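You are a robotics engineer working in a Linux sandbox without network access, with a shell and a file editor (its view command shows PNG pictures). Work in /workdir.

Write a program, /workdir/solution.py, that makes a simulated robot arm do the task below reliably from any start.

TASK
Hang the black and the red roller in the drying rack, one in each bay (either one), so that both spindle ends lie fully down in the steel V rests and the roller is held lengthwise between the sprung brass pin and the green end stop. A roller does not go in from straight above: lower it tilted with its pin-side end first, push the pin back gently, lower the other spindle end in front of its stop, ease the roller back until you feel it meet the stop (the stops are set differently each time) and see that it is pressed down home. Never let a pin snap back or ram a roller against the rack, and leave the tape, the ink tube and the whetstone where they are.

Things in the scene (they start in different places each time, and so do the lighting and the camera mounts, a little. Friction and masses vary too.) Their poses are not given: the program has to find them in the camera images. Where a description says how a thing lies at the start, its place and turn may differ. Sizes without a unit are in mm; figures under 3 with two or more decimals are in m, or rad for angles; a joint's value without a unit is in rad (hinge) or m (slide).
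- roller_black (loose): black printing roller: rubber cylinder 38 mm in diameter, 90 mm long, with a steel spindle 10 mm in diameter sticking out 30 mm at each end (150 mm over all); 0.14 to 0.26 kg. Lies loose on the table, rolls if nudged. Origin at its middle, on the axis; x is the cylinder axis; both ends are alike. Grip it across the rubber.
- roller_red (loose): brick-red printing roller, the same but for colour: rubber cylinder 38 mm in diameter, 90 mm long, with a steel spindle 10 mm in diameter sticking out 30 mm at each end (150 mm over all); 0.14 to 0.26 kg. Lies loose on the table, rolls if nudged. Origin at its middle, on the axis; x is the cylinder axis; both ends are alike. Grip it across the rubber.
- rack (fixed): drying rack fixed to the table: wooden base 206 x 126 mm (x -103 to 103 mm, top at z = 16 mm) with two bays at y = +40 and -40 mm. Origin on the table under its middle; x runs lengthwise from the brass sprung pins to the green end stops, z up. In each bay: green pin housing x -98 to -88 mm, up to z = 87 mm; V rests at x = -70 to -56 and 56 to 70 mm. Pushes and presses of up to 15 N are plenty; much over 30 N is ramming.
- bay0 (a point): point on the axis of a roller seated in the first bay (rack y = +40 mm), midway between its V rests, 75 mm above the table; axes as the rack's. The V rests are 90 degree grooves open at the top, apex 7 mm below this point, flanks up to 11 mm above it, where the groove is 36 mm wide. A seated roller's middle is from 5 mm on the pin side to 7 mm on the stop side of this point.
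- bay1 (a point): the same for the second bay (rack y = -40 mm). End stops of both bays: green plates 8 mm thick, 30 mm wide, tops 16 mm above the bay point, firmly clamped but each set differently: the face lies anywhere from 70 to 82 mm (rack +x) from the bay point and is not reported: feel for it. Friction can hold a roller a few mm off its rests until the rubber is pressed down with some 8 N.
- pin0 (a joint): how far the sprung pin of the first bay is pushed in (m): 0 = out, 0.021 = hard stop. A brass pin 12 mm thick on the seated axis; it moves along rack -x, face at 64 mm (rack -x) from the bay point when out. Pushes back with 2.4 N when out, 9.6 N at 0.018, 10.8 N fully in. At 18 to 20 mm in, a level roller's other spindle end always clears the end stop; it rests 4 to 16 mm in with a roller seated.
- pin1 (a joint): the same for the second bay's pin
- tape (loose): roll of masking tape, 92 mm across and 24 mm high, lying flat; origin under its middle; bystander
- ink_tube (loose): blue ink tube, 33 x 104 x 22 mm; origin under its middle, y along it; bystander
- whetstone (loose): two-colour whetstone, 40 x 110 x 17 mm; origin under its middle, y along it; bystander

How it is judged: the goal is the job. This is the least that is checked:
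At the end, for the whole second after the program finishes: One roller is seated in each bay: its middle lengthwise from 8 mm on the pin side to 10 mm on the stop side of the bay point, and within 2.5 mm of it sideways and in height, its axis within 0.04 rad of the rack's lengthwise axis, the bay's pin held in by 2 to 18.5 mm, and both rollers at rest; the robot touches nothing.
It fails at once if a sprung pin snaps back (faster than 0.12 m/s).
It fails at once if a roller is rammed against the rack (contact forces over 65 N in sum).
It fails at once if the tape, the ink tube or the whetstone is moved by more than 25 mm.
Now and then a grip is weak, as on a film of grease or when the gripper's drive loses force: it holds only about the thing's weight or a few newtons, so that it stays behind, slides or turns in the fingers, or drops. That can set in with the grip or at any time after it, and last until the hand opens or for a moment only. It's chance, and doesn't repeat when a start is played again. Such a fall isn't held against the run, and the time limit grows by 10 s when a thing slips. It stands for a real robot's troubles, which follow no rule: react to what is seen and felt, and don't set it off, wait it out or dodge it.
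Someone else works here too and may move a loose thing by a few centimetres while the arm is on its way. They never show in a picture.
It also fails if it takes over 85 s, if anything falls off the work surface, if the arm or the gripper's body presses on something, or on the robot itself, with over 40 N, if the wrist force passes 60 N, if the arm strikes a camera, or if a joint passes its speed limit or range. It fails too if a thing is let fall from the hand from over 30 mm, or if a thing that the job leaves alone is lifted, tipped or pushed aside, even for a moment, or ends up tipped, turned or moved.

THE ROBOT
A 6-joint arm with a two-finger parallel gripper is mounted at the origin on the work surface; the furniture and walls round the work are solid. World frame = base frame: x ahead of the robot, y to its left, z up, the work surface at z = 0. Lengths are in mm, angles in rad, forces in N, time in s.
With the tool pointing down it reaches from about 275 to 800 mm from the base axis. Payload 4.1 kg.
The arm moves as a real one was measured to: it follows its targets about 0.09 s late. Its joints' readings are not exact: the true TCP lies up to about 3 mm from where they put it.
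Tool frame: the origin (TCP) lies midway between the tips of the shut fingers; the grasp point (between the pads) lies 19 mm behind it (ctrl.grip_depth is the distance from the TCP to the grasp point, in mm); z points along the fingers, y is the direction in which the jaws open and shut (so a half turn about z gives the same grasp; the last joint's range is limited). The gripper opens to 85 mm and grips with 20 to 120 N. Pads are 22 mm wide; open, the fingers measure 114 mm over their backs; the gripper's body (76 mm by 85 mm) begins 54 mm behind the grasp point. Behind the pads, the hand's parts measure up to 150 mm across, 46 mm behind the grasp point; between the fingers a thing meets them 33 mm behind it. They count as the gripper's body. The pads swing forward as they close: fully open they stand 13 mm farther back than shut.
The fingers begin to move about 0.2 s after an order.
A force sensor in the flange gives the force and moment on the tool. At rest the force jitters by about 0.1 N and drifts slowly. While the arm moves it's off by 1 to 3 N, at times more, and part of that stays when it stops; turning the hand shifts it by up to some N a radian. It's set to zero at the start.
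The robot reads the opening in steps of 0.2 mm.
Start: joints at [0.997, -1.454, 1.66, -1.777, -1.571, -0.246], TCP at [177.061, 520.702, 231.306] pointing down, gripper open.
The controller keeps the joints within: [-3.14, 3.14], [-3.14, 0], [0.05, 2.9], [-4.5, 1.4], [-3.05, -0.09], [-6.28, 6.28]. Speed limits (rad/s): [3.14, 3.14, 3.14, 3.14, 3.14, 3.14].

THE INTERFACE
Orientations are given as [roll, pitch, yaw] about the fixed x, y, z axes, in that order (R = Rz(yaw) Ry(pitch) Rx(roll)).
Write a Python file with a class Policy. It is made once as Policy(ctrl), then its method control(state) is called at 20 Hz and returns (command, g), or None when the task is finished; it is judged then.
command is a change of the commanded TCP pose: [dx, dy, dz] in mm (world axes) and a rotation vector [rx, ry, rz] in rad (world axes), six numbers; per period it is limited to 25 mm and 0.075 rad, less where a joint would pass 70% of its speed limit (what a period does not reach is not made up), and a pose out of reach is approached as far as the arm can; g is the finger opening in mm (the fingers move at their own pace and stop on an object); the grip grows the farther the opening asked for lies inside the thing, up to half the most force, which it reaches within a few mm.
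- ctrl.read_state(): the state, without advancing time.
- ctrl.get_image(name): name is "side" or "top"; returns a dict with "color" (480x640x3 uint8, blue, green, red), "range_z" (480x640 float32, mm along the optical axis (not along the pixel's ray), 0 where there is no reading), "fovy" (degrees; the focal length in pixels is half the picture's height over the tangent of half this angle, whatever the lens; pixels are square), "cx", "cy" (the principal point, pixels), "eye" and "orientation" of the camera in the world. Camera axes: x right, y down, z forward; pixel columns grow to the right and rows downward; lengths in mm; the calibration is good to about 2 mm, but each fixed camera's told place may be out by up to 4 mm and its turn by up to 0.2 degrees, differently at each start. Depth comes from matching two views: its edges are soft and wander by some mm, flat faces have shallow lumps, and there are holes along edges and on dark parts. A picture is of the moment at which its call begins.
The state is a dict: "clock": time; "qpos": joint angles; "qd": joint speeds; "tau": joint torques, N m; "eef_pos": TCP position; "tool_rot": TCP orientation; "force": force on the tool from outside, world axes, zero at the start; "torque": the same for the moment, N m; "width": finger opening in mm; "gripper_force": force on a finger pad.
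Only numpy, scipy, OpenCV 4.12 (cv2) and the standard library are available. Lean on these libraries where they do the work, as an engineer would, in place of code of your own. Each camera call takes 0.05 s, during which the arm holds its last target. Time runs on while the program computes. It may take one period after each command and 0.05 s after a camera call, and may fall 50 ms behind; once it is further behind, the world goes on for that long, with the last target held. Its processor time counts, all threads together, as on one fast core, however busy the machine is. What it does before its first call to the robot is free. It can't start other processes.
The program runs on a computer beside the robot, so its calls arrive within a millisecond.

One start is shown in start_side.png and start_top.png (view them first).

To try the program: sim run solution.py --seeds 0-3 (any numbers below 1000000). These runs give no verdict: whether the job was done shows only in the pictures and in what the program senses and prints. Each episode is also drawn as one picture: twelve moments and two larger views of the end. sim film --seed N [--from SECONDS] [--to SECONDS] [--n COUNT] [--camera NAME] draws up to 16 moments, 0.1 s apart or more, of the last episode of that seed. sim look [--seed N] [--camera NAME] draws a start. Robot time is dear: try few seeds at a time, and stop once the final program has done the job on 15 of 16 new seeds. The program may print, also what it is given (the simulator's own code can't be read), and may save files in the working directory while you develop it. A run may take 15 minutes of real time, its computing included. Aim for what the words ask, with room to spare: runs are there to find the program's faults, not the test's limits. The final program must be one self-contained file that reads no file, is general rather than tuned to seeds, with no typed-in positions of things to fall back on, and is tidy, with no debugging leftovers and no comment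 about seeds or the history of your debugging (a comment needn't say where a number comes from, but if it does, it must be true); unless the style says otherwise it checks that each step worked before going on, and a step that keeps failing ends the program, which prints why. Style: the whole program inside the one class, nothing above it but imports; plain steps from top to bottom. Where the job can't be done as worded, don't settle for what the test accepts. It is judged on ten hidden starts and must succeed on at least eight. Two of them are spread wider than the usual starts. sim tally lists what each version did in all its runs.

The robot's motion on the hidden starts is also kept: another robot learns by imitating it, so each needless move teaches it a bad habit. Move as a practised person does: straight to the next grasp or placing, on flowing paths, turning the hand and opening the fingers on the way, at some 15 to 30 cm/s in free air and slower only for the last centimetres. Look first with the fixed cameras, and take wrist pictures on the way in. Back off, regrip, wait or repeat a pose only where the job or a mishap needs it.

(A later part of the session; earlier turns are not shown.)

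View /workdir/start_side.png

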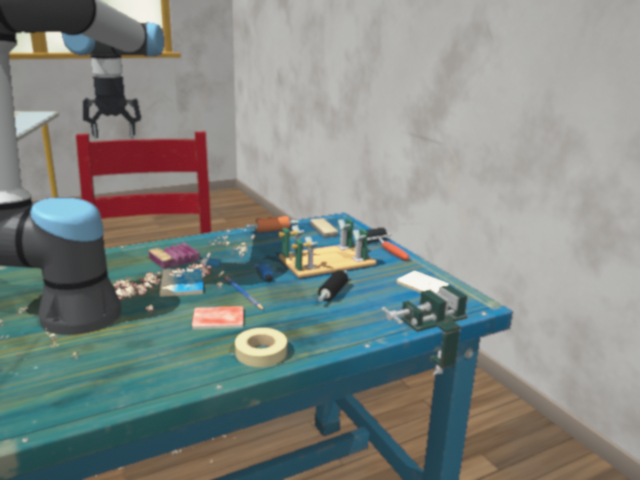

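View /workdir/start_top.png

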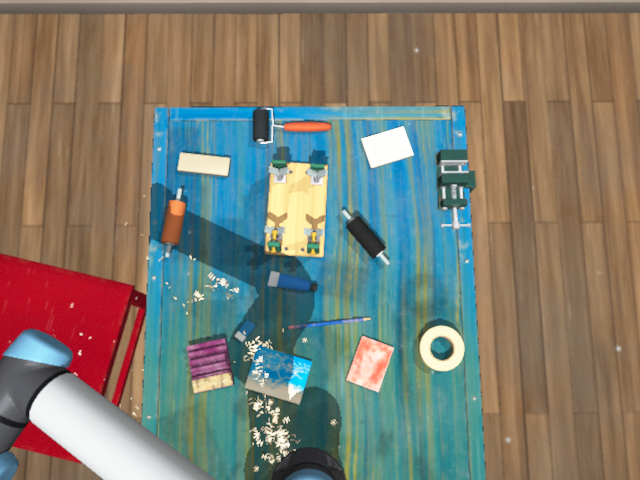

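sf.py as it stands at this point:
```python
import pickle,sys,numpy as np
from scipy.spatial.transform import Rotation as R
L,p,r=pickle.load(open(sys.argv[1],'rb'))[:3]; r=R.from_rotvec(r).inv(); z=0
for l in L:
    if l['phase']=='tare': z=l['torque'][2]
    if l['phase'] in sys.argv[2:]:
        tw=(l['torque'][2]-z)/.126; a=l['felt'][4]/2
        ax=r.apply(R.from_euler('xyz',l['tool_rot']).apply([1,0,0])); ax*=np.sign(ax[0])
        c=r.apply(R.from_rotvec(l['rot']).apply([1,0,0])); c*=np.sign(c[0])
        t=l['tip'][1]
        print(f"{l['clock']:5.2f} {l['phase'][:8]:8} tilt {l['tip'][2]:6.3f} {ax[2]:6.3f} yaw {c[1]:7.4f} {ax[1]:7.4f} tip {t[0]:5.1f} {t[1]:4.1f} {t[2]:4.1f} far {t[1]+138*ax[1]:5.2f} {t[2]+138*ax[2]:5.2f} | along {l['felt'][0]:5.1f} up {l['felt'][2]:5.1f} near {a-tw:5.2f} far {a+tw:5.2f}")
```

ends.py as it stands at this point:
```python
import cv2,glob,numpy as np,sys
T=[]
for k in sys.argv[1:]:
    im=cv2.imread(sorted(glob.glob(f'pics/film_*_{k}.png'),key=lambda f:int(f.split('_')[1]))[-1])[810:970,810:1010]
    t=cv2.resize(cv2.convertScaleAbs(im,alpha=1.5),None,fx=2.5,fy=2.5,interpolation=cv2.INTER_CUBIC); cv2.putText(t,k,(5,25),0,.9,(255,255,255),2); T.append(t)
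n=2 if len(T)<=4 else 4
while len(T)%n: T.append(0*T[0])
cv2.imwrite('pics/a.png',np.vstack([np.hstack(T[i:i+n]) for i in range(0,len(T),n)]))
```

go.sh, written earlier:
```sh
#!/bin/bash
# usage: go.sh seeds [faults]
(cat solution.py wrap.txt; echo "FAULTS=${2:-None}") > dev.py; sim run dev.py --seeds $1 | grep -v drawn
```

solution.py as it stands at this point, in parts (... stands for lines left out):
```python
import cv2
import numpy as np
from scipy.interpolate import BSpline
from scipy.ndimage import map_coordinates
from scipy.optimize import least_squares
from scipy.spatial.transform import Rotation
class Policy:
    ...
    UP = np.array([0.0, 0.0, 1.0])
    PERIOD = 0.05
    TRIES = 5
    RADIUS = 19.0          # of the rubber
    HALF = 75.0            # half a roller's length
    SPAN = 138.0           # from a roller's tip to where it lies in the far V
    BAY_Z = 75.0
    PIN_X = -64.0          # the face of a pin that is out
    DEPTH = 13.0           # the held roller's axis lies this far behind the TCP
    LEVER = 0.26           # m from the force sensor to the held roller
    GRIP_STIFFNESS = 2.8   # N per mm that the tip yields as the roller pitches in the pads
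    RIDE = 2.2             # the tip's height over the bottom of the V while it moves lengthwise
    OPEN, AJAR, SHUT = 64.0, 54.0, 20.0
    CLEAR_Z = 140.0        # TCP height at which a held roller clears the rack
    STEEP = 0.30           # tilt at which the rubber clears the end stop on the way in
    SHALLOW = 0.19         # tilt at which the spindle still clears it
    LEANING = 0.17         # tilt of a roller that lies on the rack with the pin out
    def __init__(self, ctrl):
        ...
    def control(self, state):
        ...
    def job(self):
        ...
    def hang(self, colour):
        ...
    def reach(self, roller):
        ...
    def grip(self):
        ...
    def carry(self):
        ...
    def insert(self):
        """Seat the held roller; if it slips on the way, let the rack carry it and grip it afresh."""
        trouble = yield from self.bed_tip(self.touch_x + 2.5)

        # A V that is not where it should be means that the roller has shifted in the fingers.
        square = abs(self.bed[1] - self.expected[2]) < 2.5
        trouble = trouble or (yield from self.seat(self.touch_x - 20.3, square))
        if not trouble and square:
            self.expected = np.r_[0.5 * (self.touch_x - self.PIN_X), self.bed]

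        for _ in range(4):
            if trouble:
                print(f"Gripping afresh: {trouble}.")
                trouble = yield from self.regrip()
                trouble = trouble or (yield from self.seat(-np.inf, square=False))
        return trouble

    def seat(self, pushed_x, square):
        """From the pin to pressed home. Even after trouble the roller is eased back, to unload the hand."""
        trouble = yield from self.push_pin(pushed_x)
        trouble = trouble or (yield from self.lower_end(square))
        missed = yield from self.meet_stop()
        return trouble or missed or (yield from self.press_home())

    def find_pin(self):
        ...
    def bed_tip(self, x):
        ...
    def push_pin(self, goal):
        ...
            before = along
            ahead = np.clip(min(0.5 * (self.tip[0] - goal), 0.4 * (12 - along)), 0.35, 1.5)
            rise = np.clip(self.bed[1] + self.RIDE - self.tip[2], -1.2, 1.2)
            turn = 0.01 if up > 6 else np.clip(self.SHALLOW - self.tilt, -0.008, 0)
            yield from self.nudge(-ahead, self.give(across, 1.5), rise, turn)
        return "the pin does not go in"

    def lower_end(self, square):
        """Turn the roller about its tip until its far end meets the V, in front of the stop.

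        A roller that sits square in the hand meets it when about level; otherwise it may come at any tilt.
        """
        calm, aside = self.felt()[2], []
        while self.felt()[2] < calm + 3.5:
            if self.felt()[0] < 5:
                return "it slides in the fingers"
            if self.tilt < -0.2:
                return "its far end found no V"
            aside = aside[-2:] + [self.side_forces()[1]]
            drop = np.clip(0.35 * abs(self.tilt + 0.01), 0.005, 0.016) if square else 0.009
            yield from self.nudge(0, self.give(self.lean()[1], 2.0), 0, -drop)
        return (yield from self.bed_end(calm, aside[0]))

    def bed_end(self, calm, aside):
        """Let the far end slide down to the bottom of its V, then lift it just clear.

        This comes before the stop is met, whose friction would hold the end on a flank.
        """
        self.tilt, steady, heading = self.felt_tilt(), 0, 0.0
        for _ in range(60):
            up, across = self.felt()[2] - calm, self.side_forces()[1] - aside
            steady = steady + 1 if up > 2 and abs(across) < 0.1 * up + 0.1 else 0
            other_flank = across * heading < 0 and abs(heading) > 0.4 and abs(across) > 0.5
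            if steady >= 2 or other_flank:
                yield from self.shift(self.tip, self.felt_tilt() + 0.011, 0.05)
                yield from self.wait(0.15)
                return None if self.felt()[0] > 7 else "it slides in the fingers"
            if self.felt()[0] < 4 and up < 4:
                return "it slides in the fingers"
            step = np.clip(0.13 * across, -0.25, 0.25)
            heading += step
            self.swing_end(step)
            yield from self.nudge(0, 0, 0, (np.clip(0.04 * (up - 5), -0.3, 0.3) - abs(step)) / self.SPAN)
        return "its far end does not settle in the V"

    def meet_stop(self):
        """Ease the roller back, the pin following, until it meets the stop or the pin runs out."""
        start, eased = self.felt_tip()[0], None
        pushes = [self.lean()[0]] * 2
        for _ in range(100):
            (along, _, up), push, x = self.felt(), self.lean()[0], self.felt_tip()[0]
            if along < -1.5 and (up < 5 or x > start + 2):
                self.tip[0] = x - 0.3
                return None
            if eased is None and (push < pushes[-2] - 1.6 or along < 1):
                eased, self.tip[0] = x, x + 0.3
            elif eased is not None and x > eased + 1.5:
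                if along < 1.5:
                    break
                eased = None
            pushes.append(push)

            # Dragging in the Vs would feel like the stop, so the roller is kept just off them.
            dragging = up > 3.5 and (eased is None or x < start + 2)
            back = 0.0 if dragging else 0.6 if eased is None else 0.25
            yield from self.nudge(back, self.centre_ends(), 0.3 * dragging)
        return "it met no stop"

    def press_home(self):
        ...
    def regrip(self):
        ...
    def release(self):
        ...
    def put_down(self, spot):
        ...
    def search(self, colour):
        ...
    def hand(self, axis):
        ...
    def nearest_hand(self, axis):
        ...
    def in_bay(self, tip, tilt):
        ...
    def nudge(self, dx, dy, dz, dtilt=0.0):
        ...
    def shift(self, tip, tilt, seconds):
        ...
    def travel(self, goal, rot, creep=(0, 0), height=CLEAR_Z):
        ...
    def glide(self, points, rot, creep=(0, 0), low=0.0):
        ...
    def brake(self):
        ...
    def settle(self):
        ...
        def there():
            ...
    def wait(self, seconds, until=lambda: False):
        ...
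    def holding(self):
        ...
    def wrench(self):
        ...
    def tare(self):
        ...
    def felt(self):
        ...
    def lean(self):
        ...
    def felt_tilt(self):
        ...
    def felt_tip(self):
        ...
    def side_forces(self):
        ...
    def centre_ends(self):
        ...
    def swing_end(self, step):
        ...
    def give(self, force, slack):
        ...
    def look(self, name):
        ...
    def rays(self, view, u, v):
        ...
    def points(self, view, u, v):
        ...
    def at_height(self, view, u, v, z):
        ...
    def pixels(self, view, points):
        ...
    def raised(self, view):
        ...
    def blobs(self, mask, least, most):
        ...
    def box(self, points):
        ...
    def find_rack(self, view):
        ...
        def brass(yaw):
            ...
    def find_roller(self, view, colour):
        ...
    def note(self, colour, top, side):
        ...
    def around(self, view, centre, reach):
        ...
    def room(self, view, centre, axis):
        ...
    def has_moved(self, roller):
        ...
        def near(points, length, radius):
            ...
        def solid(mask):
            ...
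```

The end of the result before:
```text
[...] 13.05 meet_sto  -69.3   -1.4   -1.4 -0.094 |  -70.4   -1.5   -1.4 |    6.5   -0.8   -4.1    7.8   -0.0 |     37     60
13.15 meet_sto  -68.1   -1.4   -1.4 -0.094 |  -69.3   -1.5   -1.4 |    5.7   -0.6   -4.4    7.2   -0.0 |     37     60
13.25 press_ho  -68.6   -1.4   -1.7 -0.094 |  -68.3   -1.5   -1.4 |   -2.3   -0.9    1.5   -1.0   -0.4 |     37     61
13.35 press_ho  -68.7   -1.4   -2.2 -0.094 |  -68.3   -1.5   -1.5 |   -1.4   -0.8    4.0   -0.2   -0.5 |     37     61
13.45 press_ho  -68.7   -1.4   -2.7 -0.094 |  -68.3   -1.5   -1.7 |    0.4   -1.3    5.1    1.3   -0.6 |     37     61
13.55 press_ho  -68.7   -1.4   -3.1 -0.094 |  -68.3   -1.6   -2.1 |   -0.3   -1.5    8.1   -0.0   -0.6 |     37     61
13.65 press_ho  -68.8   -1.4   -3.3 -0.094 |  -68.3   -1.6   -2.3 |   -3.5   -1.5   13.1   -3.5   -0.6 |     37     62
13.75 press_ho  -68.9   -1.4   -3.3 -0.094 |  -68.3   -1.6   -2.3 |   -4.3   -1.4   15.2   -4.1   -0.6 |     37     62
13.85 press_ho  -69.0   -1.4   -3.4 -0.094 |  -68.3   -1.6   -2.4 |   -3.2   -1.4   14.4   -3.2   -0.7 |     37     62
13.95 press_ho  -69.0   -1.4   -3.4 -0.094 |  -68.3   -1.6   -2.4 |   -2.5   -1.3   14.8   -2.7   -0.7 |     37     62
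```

```bash
cd /workdir && python3 - <<'E'
s=open('solution.py').read()
a=s.index("    def bed_end(self"); b=s.index("    def meet_stop(self):")
s=s[:a]+'''    def bed_end(self, calm, aside):
        """Slide the far end down the flank it has met until it feels the other one, then lift it just clear.

        This comes before the stop is met, whose friction would hold the end on a flank.
        """
        self.tilt, heading, centred = self.felt_tilt(), 0, 0
        for _ in range(50):
            up, across = self.felt()[2] - calm, self.side_forces()[1] - aside
            if self.felt()[0] < 4 and up < 4:
                return "it slides in the fingers"
            if not heading and abs(across) > 0.4:
                heading = np.sign(across)
            centred += not heading and up > 2
            if centred >= 2 or across * heading < -0.4:
                self.swing_end(-0.6 * heading)
                yield from self.shift(self.tip, self.felt_tilt() + 0.009, 0.05)
                yield from self.wait(0.15)
                return None if self.felt()[0] > 7 else "it slides in the fingers"
            step = 0.18 * heading if up > 2 else 0.0
            self.swing_end(step)
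            yield from self.nudge(0, 0, 0, (np.clip(0.04 * (up - 5), -0.3, 0.3) - abs(step)) / self.SPAN)
        return "its far end does not settle in the V"

'''+s[b:]
open('solution.py','w').write(s)
E
./go.sh 104 None 2; python3 sf.py logs/L581_-22.pkl bed_end;  ./go.sh 106-107 None 2;  python3 sf.py logs/L587_-32.pkl bed_end
```

```text
seed 104: ran (47.2 s)
  peaks (forces smoothed over 0.04 s; joint_speed as a share of its limit): {'wrist_N': 25.01, 'joint_speed': 0.34}
  printed:
      side 4 0 156 64.0 [413. 174.  19.]
      t=12.4 press None touch -59.8 bed [-1.1  0.5] tip [-70.6  -1.3   2.2] tilt -0.026 felt [-2.3  0.3 15.2] pin 10.7 yaw 0.0143 stop [[-70.6, 2.8], [-70.4, -8.4]]
      side 7 0 570 64.0 [ 423. -203.   19.]
      t=23.4 press None touch -62.7 bed [-1.  -0.6] tip [-76.7  -1.    1.1] tilt -0.012 felt [-2.5  0.3 14.9] pin 14.0 yaw 0.0079 stop [[-76.9, 2.9], [-76.6, -7.5]]
    Both rollers hang in the rack.
       touch far [[1.27, 6.55], [0.83, 21.15], [1.42, -0.17], [1.25, 4.52]] 
            near [[0.99, 6.83], [0.66, 21.52], [1.24, -0.68], [1.07, 3.71]]
       touch far [[1.24, 5.94], [0.84, 21.14], [1.52, 0.66], [1.28, 3.82]] 
            near [[1.11, 5.6], [0.72, 22.2], [1.33, 0.33], [1.11, 4.98]]
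    log 581_-22 yaw -0.17
1 run
 9.60 bed_end  tilt -0.020 -0.019 yaw  0.0013 -0.0002 tip -79.5 -1.2  2.9 far -1.21  0.33 | along   6.2 up   2.6 near -0.30 far  0.93
 9.65 bed_end  tilt -0.020 -0.022 yaw  0.0026  0.0001 tip -79.5 -1.1  3.1 far -1.13  0.02 | along   5.4 up   3.4 near -0.56 far  1.58
 9.70 bed_end  tilt -0.021 -0.020 yaw  0.0026  0.0008 tip -79.5 -1.2  3.0 far -1.05  0.22 | along   8.1 up  -1.5 near -0.45 far  0.82
 9.75 bed_end  tilt -0.023 -0.019 yaw  0.0026  0.0017 tip -79.5 -1.2  2.9 far -0.93  0.36 | along  10.1 up  -3.5 near -0.05 far  0.36
 9.80 bed_end  tilt -0.024 -0.019 yaw  0.0026  0.0022 tip -79.5 -1.2  2.9 far -0.85  0.30 | along   9.9 up  -3.2 near  0.19 far  0.17
 9.85 bed_end  tilt -0.025 -0.020 yaw  0.0026  0.0023 tip -79.5 -1.2  2.9 far -0.88  0.19 | along   9.5 up  -2.3 near -0.10 far  0.52
 9.90 bed_end  tilt -0.027 -0.021 yaw  0.0039  0.0024 tip -79.5 -1.2  2.9 far -0.85  0.03 | along   8.6 up  -0.6 near -0.27 far  0.69
 9.95 bed_end  tilt -0.029 -0.022 yaw  0.0052  0.0026 tip -79.5 -1.2  3.0 far -0.83 -0.04 | along   7.9 up   0.6 near -0.43 far  0.74
10.00 bed_end  tilt -0.030 -0.023 yaw  0.0065  0.0033 tip -79.5 -1.2  3.0 far -0.71 -0.19 | along   7.3 up   1.4 near -0.39 far  0.65
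10.05 bed_end  tilt -0.032 -0.025 yaw  0.0078  0.0045 tip -79.5 -1.2  3.1 far -0.57 -0.39 | along   7.1 up   1.2 near -0.36 far  0.63
10.10 bed_end  tilt -0.033 -0.026 yaw  0.0091  0.0057 tip -79.5 -1.2  3.1 far -0.41 -0.56 | along   7.2 up   1.8 near -0.30 far  0.41
10.15 bed_end  tilt -0.034 -0.028 yaw  0.0104  0.0070 tip -79.4 -1.2  3.1 far -0.23 -0.73 | along   7.1 up   2.0 near -0.45 far  0.50
10.20 bed_end  tilt -0.035 -0.029 yaw  0.0117  0.0082 tip -79.4 -1.2  3.1 far -0.06 -0.92 | along   7.4 up   1.8 near -0.65 far  0.58
10.25 bed_end  tilt -0.036 -0.030 yaw  0.0130  0.0095 tip -79.4 -1.2  3.1 far  0.09 -1.07 | along   7.8 up   2.2 near -0.56 far  0.42
10.30 bed_end  tilt -0.038 -0.032 yaw  0.0143  0.0108 tip -79.4 -1.2  3.1 far  0.29 -1.23 | along   7.9 up   2.0 near -0.63 far  0.35
10.35 bed_end  tilt -0.039 -0.033 yaw  0.0156  0.0121 tip -79.4 -1.2  3.1 far  0.43 -1.38 | along   8.1 up   2.1 near -0.79 far  0.45
10.40 bed_end  tilt -0.040 -0.034 yaw  0.0169  0.0134 tip -79.4 -1.2  3.1 far  0.62 -1.55 | along   8.5 up   2.7 near -0.76 far  0.18
10.45 bed_end  tilt -0.026 -0.035 yaw  0.0126  0.0146 tip -79.4 -1.3  3.2 far  0.71 -1.64 | along   7.0 up   4.0 near -0.22 far -1.07
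10.50 bed_end  tilt -0.026 -0.035 yaw  0.0126  0.0152 tip -79.3 -1.3  3.2 far  0.76 -1.57 | along   7.3 up   2.6 near  0.22 far -1.31
10.55 bed_end  tilt -0.026 -0.029 yaw  0.0126  0.0138 tip -79.5 -1.3  2.9 far  0.59 -1.10 | along  10.6 up  -4.4 near -0.69 far -0.14
10.60 bed_end  tilt -0.026 -0.025 yaw  0.0126  0.0128 tip -79.5 -1.3  2.9 far  0.47 -0.58 | along  11.3 up  -4.3 near -0.49 far -0.05
21.25 bed_end  tilt -0.014 -0.013 yaw  0.0130  0.0142 tip -82.4 -1.0  1.9 far  0.90  0.02 | along   6.7 up   5.1 near  0.59 far -0.84
21.30 bed_end  tilt -0.014 -0.017 yaw  0.0117  0.0140 tip -82.3 -1.1  2.1 far  0.84 -0.26 | along   4.7 up   7.0 near  1.17 far -1.33
21.35 bed_end  tilt -0.015 -0.014 yaw  0.0104  0.0132 tip -82.3 -1.1  2.0 far  0.71 -0.02 | along   8.3 up   0.3 near  0.21 far -0.65
21.40 bed_end  tilt -0.016 -0.012 yaw  0.0104  0.0122 tip -82.3 -1.1  1.8 far  0.61  0.18 | along  10.4 up  -1.8 near -0.38 far -0.05
21.45 bed_end  tilt -0.018 -0.012 yaw  0.0104  0.0111 tip -82.4 -1.0  1.8 far  0.49  0.14 | along  10.6 up  -2.1 near -0.33 far  0.05
21.50 bed_end  tilt -0.019 -0.013 yaw  0.0104  0.0106 tip -82.4 -1.1  1.8 far  0.40 -0.01 | along   9.5 up  -1.4 near -0.33 far -0.12
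21.55 bed_end  tilt -0.020 -0.014 yaw  0.0091  0.0104 tip -82.4 -1.0  1.8 far  0.39 -0.12 | along   9.0 up   0.3 near -0.17 far -0.13
21.60 bed_end  tilt -0.022 -0.015 yaw  0.0078  0.0102 tip -82.4 -1.0  1.9 far  0.41 -0.23 | along   8.5 up   1.2 near  0.02 far -0.08
21.65 bed_end  tilt -0.023 -0.017 yaw  0.0065  0.0095 tip -82.4 -1.0  1.9 far  0.29 -0.40 | along   8.3 up   1.6 near  0.31 far -0.17
21.70 bed_end  tilt -0.025 -0.018 yaw  0.0052  0.0083 tip -82.3 -1.0  1.9 far  0.12 -0.54 | along   8.1 up   2.1 near  0.35 far -0.05
21.75 bed_end  tilt -0.026 -0.020 yaw  0.0039  0.0071 tip -82.3 -1.0  1.9 far -0.05 -0.76 | along   7.8 up   2.7 near  0.45 far -0.01
21.80 bed_end  tilt -0.012 -0.021 yaw  0.0082  0.0058 tip -82.3 -1.0  2.0 far -0.20 -0.83 | along   6.9 up   4.8 near -0.13 far  1.14
21.85 bed_end  tilt -0.012 -0.020 yaw  0.0082  0.0052 tip -82.2 -0.9  2.0 far -0.22 -0.78 | along   7.3 up   2.4 near -0.31 far  1.65
21.90 bed_end  tilt -0.012 -0.015 yaw  0.0082  0.0066 tip -82.4 -1.0  1.8 far -0.07 -0.28 | along  10.7 up  -2.3 near -0.08 far  0.24
21.95 bed_end  tilt -0.012 -0.011 yaw  0.0082  0.0076 tip -82.4 -1.0  1.8 far  0.05  0.29 | along  11.7 up  -2.3 near -0.30 far  0.17
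seed 106: ran (47.9 s)
  peaks (forces smoothed over 0.04 s; joint_speed as a share of its limit): {'wrist_N': 24.43, 'joint_speed': 0.56}
  printed:
      side 1 0 25 64.0 [558. 153.  19.]
      t=13.1 press None touch -64.8 bed [ 4.8 -1.5] tip [-80.9   4.9   0.4] tilt -0.003 felt [-2.4  1.  14.7] pin 16.1 yaw 0.0043 stop [[-81.0, 0.7], [-80.8, -5.6]]
      side 1 0 429 64.0 [ 386. -245.   19.]
      t=24.1 press None touch -64.4 bed [ 4.6 -2.5] tip [-73.3   4.6  -0.7] tilt 0.049 felt [-2.9  1.  14.5] pin 8.9 yaw 0.0063 stop [[-73.7, 3.6], [-73.2, -4.7]]
    Both rollers hang in the rack.
       touch far [[1.41, 6.13], [0.86, 21.37], [1.5, 0.3], [1.29, 4.45]] 
            near [[1.11, 5.52], [0.7, 22.0], [1.31, 0.42], [1.1, 4.45]]
       touch far [[1.53, 5.27], [0.98, 20.71], [1.6, 0.31], [1.39, 4.91]] 
            near [[1.13, 5.97], [0.73, 21.16], [1.32, -0.51], [1.1, 4.97]]
    log 587_-32 yaw -0.02
seed 107: ran (46.95 s)
  peaks (forces smoothed over 0.04 s; joint_speed as a share of its limit): {'wrist_N': 24.79, 'joint_speed': 0.55}
  printed:
      side 1 0 256 64.0 [427. 216.  19.]
      t=11.8 press None touch -62.8 bed [ 0.5 -0.3] tip [-68.8   0.7   1.4] tilt -0.017 felt [-2.5  0.5 14.6] pin 6.0 yaw 0.0080 stop [[-69.0, 0.8], [-68.6, -4.9]]
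      side 0 0 394 64.0 [ 424. -182.   19.]
      t=23.1 press None touch -64.2 bed [0.5 1.5] tip [-70.3   0.6   3.2] tilt 0.016 felt [-2.2  1.6 14.9] pin 6.1 yaw 0.0075 stop [[-70.4, 2.6], [-70.1, -7.9]]
    Both rollers hang in the rack.
       touch far [[1.23, 6.45], [0.8, 21.61], [1.32, 0.43], [1.2, 4.99]] 
            near [[1.08, 5.88], [0.73, 21.42], [1.38, 0.45], [1.11, 4.2]]
       touch far [[1.2, 6.4], [0.79, 21.7], [1.41, -0.48], [1.2, 4.18]] 
            near [[1.08, 5.64], [0.72, 21.88], [1.38, 0.23], [1.1, 3.92]]
    log 575_-10 yaw 0.1
2 run
11.35 bed_end  tilt -0.004 -0.003 yaw  0.0013  0.0000 tip -84.4  4.9  1.0 far  4.89  0.49 | along   8.5 up   4.5 near  0.37 far  1.38
11.40 bed_end  tilt -0.005 -0.007 yaw  0.0026  0.0003 tip -84.3  4.9  1.1 far  4.95  0.20 | along   7.9 up   4.2 near  0.31 far  2.09
11.45 bed_end  tilt -0.006 -0.005 yaw  0.0026  0.0010 tip -84.3  4.9  1.1 far  5.03  0.43 | along  10.7 up  -1.3 near  0.21 far  1.03
11.50 bed_end  tilt -0.007 -0.003 yaw  0.0026  0.0019 tip -84.4  4.9  1.0 far  5.15  0.54 | along  11.7 up  -1.8 near  0.39 far  0.27
11.55 bed_end  tilt -0.009 -0.003 yaw  0.0026  0.0025 tip -84.4  4.9  1.0 far  5.24  0.54 | along  11.6 up  -1.7 near  0.43 far  0.38
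11.60 bed_end  tilt -0.010 -0.004 yaw  0.0026  0.0026 tip -84.4  4.9  1.0 far  5.23  0.42 | along  11.2 up  -1.3 near  0.46 far  0.42
11.65 bed_end  tilt -0.012 -0.005 yaw  0.0039  0.0026 tip -84.4  4.9  1.0 far  5.24  0.28 | along  10.4 up   0.2 near  0.57 far  0.54
11.70 bed_end  tilt -0.013 -0.006 yaw  0.0052  0.0028 tip -84.4  4.9  1.0 far  5.25  0.17 | along   9.7 up   1.5 near  0.38 far  0.72
11.75 bed_end  tilt -0.015 -0.008 yaw  0.0065  0.0035 tip -84.4  4.9  1.1 far  5.35  0.03 | along   9.8 up   1.7 near  0.30 far  0.93
11.80 bed_end  tilt -0.016 -0.009 yaw  0.0078  0.0046 tip -84.4  4.9  1.1 far  5.53 -0.18 | along   9.7 up   2.2 near  0.27 far  0.97
11.85 bed_end  tilt -0.018 -0.011 yaw  0.0091  0.0059 tip -84.4  4.9  1.1 far  5.70 -0.37 | along   9.7 up   2.6 near  0.26 far  0.86
11.90 bed_end  tilt -0.003 -0.012 yaw  0.0048  0.0071 tip -84.3  4.8  1.2 far  5.81 -0.52 | along   8.5 up   4.6 near  0.86 far -0.39
11.95 bed_end  tilt -0.003 -0.012 yaw  0.0048  0.0077 tip -84.2  4.8  1.3 far  5.85 -0.42 | along   9.0 up   2.9 near  1.47 far -0.85
12.00 bed_end  tilt -0.003 -0.007 yaw  0.0048  0.0063 tip -84.4  4.8  1.0 far  5.70  0.08 | along  10.8 up  -1.9 near -0.04 far  0.53
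12.05 bed_end  tilt -0.003 -0.003 yaw  0.0048  0.0053 tip -84.4  4.8  1.0 far  5.53  0.61 | along  10.6 up  -1.3 near  0.01 far  0.15
22.00 bed_end  tilt  0.043  0.042 yaw  0.0056  0.0044 tip -84.2  4.7 -0.1 far  5.30  5.63 | along   3.1 up  13.1 near  0.02 far  3.03
22.05 bed_end  tilt  0.043  0.031 yaw  0.0069  0.0049 tip -83.8  4.7  0.5 far  5.41  4.84 | along  -2.4 up  17.7 near -0.21 far  5.30
22.10 bed_end  tilt  0.042  0.037 yaw  0.0082  0.0057 tip -83.9  4.7  0.3 far  5.54  5.38 | along   8.3 up   0.3 near -1.03 far  1.74
22.15 bed_end  tilt  0.040  0.043 yaw  0.0082  0.0066 tip -84.0  4.7  0.1 far  5.59  5.97 | along  10.7 up  -2.0 near -0.44 far -0.20
22.20 bed_end  tilt  0.039  0.044 yaw  0.0082  0.0075 tip -84.1  4.6  0.0 far  5.68  6.08 | along  11.4 up  -1.5 near -0.21 far -0.27
22.25 bed_end  tilt  0.038  0.043 yaw  0.0082  0.0081 tip -84.1  4.7 -0.0 far  5.77  6.00 | along  11.2 up  -1.4 near -0.06 far -0.30
22.30 bed_end  tilt  0.037  0.043 yaw  0.0095  0.0082 tip -84.1  4.7 -0.0 far  5.80  5.86 | along  10.1 up   0.1 near  0.22 far -0.18
22.35 bed_end  tilt  0.035  0.042 yaw  0.0108  0.0084 tip -84.0  4.6  0.0 far  5.79  5.78 | along   9.7 up   1.5 near  0.33 far -0.29
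22.40 bed_end  tilt  0.049  0.040 yaw  0.0065  0.0090 tip -84.0  4.6  0.1 far  5.85  5.68 | along   8.8 up   3.2 near  0.78 far -0.88
22.45 bed_end  tilt  0.049  0.040 yaw  0.0065  0.0095 tip -84.0  4.5  0.2 far  5.85  5.72 | along   8.6 up   1.3 near  0.94 far -0.98
22.50 bed_end  tilt  0.049  0.046 yaw  0.0065  0.0081 tip -84.1  4.6 -0.1 far  5.73  6.27 | along  10.2 up  -2.2 near -0.34 far -0.16
22.55 bed_end  tilt  0.049  0.050 yaw  0.0065  0.0071 tip -84.1  4.6 -0.1 far  5.61  6.83 | along  10.4 up  -2.5 near -0.26 far -0.05
```

```bash
cd /workdir && python3 - <<'E'
s=open('solution.py').read()
s=s.replace('''    def lower_end(self, square):
        """Turn the roller about its tip until its far end meets the V, in front of the stop.

        A roller that sits square in the hand meets it when about level; otherwise it may come at any tilt.
        """
''','''    def lower_end(self):
        """Turn the roller about its tip, slowest when about level, until its far end meets the V."""
''')
s=s.replace("drop = np.clip(0.35 * abs(self.tilt + 0.01), 0.005, 0.016) if square else 0.009","drop = np.clip(0.3 * abs(self.tilt + 0.01), 0.005, 0.011)")
s=s.replace("self.lower_end(square)","self.lower_end()").replace("def seat(self, pushed_x, square)","def seat(self, pushed_x)").replace("self.seat(-np.inf, square=False)","self.seat(-np.inf)")
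s=s.replace('''        trouble = yield from self.bed_tip(self.touch_x + 2.5)

        # A V that is not where it should be means that the roller has shifted in the fingers.
        square = abs(self.bed[1] - self.expected[2]) < 2.5
        trouble = trouble or (yield from self.seat(self.touch_x - 20.3, square))
        if not trouble and square:
''','''        trouble = yield from self.bed_tip(self.touch_x + 2.5)
        trouble = trouble or (yield from self.seat(self.touch_x - 20.3))

        # What was felt guides the next roller, unless the V's height shows that this one had shifted in the fingers.
        if not trouble and abs(self.bed[1] - self.expected[2]) < 2.5:
''')
open('solution.py','w').write(s)
E
grep -n square solution.py; awk 'length>120' solution.py; sim run solution.py --seeds 108-115; python3 ends.py 108 109 110 111 112 113 114 115
```

View /workdir/pics/a.png

```text
5:from scipy.optimize import least_squares
631:            fit = least_squares(gaps, np.r_[pose, 0], loss="soft_l1", f_scale=0.5)
seed 108: ran (29.75 s)
  peaks (forces smoothed over 0.04 s; joint_speed as a share of its limit): {'wrist_N': 13.31, 'joint_speed': 0.58}; upsets: ['roller_black was moved 27 mm at 13.2 s']
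  printed:
    The black roller: it has been moved.
    Both rollers hang in the rack.
seed 109: ran (28.61 s, 0.06 s of it while the program computed)
  peaks (forces smoothed over 0.04 s; joint_speed as a share of its limit): {'wrist_N': 17.45, 'joint_speed': 0.52}
  printed:
    Gripping afresh: its end does not settle in the V.
    Gripping afresh: it met no stop.
    Both rollers hang in the rack.
seed 110: ran (25.9 s)
  peaks (forces smoothed over 0.04 s; joint_speed as a share of its limit): {'wrist_N': 12.93, 'joint_speed': 0.48}
  printed:
    Both rollers hang in the rack.
seed 111: ran (26.4 s)
  peaks (forces smoothed over 0.04 s; joint_speed as a share of its limit): {'wrist_N': 13.23, 'joint_speed': 0.48}
  printed:
    Both rollers hang in the rack.
seed 112: ran (25.65 s)
  peaks (forces smoothed over 0.04 s; joint_speed as a share of its limit): {'wrist_N': 14.5, 'joint_speed': 0.55}
  printed:
    Both rollers hang in the rack.
seed 113: ran (27.95 s)
  peaks (forces smoothed over 0.04 s; joint_speed as a share of its limit): {'wrist_N': 13.78, 'joint_speed': 0.48}
  printed:
    Both rollers hang in the rack.
seed 114: ran (30.1 s)
  peaks (forces smoothed over 0.04 s; joint_speed as a share of its limit): {'wrist_N': 19.98, 'joint_speed': 0.34}
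  printed:
    Gripping afresh: its end does not settle in the V.
    Gripping afresh: its end does not settle in the V.
    Both rollers hang in the rack.
seed 115: ran (28.75 s, 0.05 s of it while the program computed)
  peaks (forces smoothed over 0.04 s; joint_speed as a share of its limit): {'wrist_N': 19.57, 'joint_speed': 0.54}
  printed:
    Gripping afresh: its end does not settle in the V.
    Both rollers hang in the rack.
seed 108 drawn, picture: /workdir/pics/film_60_108.png
seed 109 drawn, picture: /workdir/pics/film_60_109.png
seed 110 drawn, picture: /workdir/pics/film_60_110.png
seed 111 drawn, picture: /workdir/pics/film_60_111.png
seed 112 drawn, picture: /workdir/pics/film_60_112.png
seed 113 drawn, picture: /workdir/pics/film_60_113.png
seed 114 drawn, picture: /workdir/pics/film_60_114.png
seed 115 drawn, picture: /workdir/pics/film_60_115.png
8 run
```

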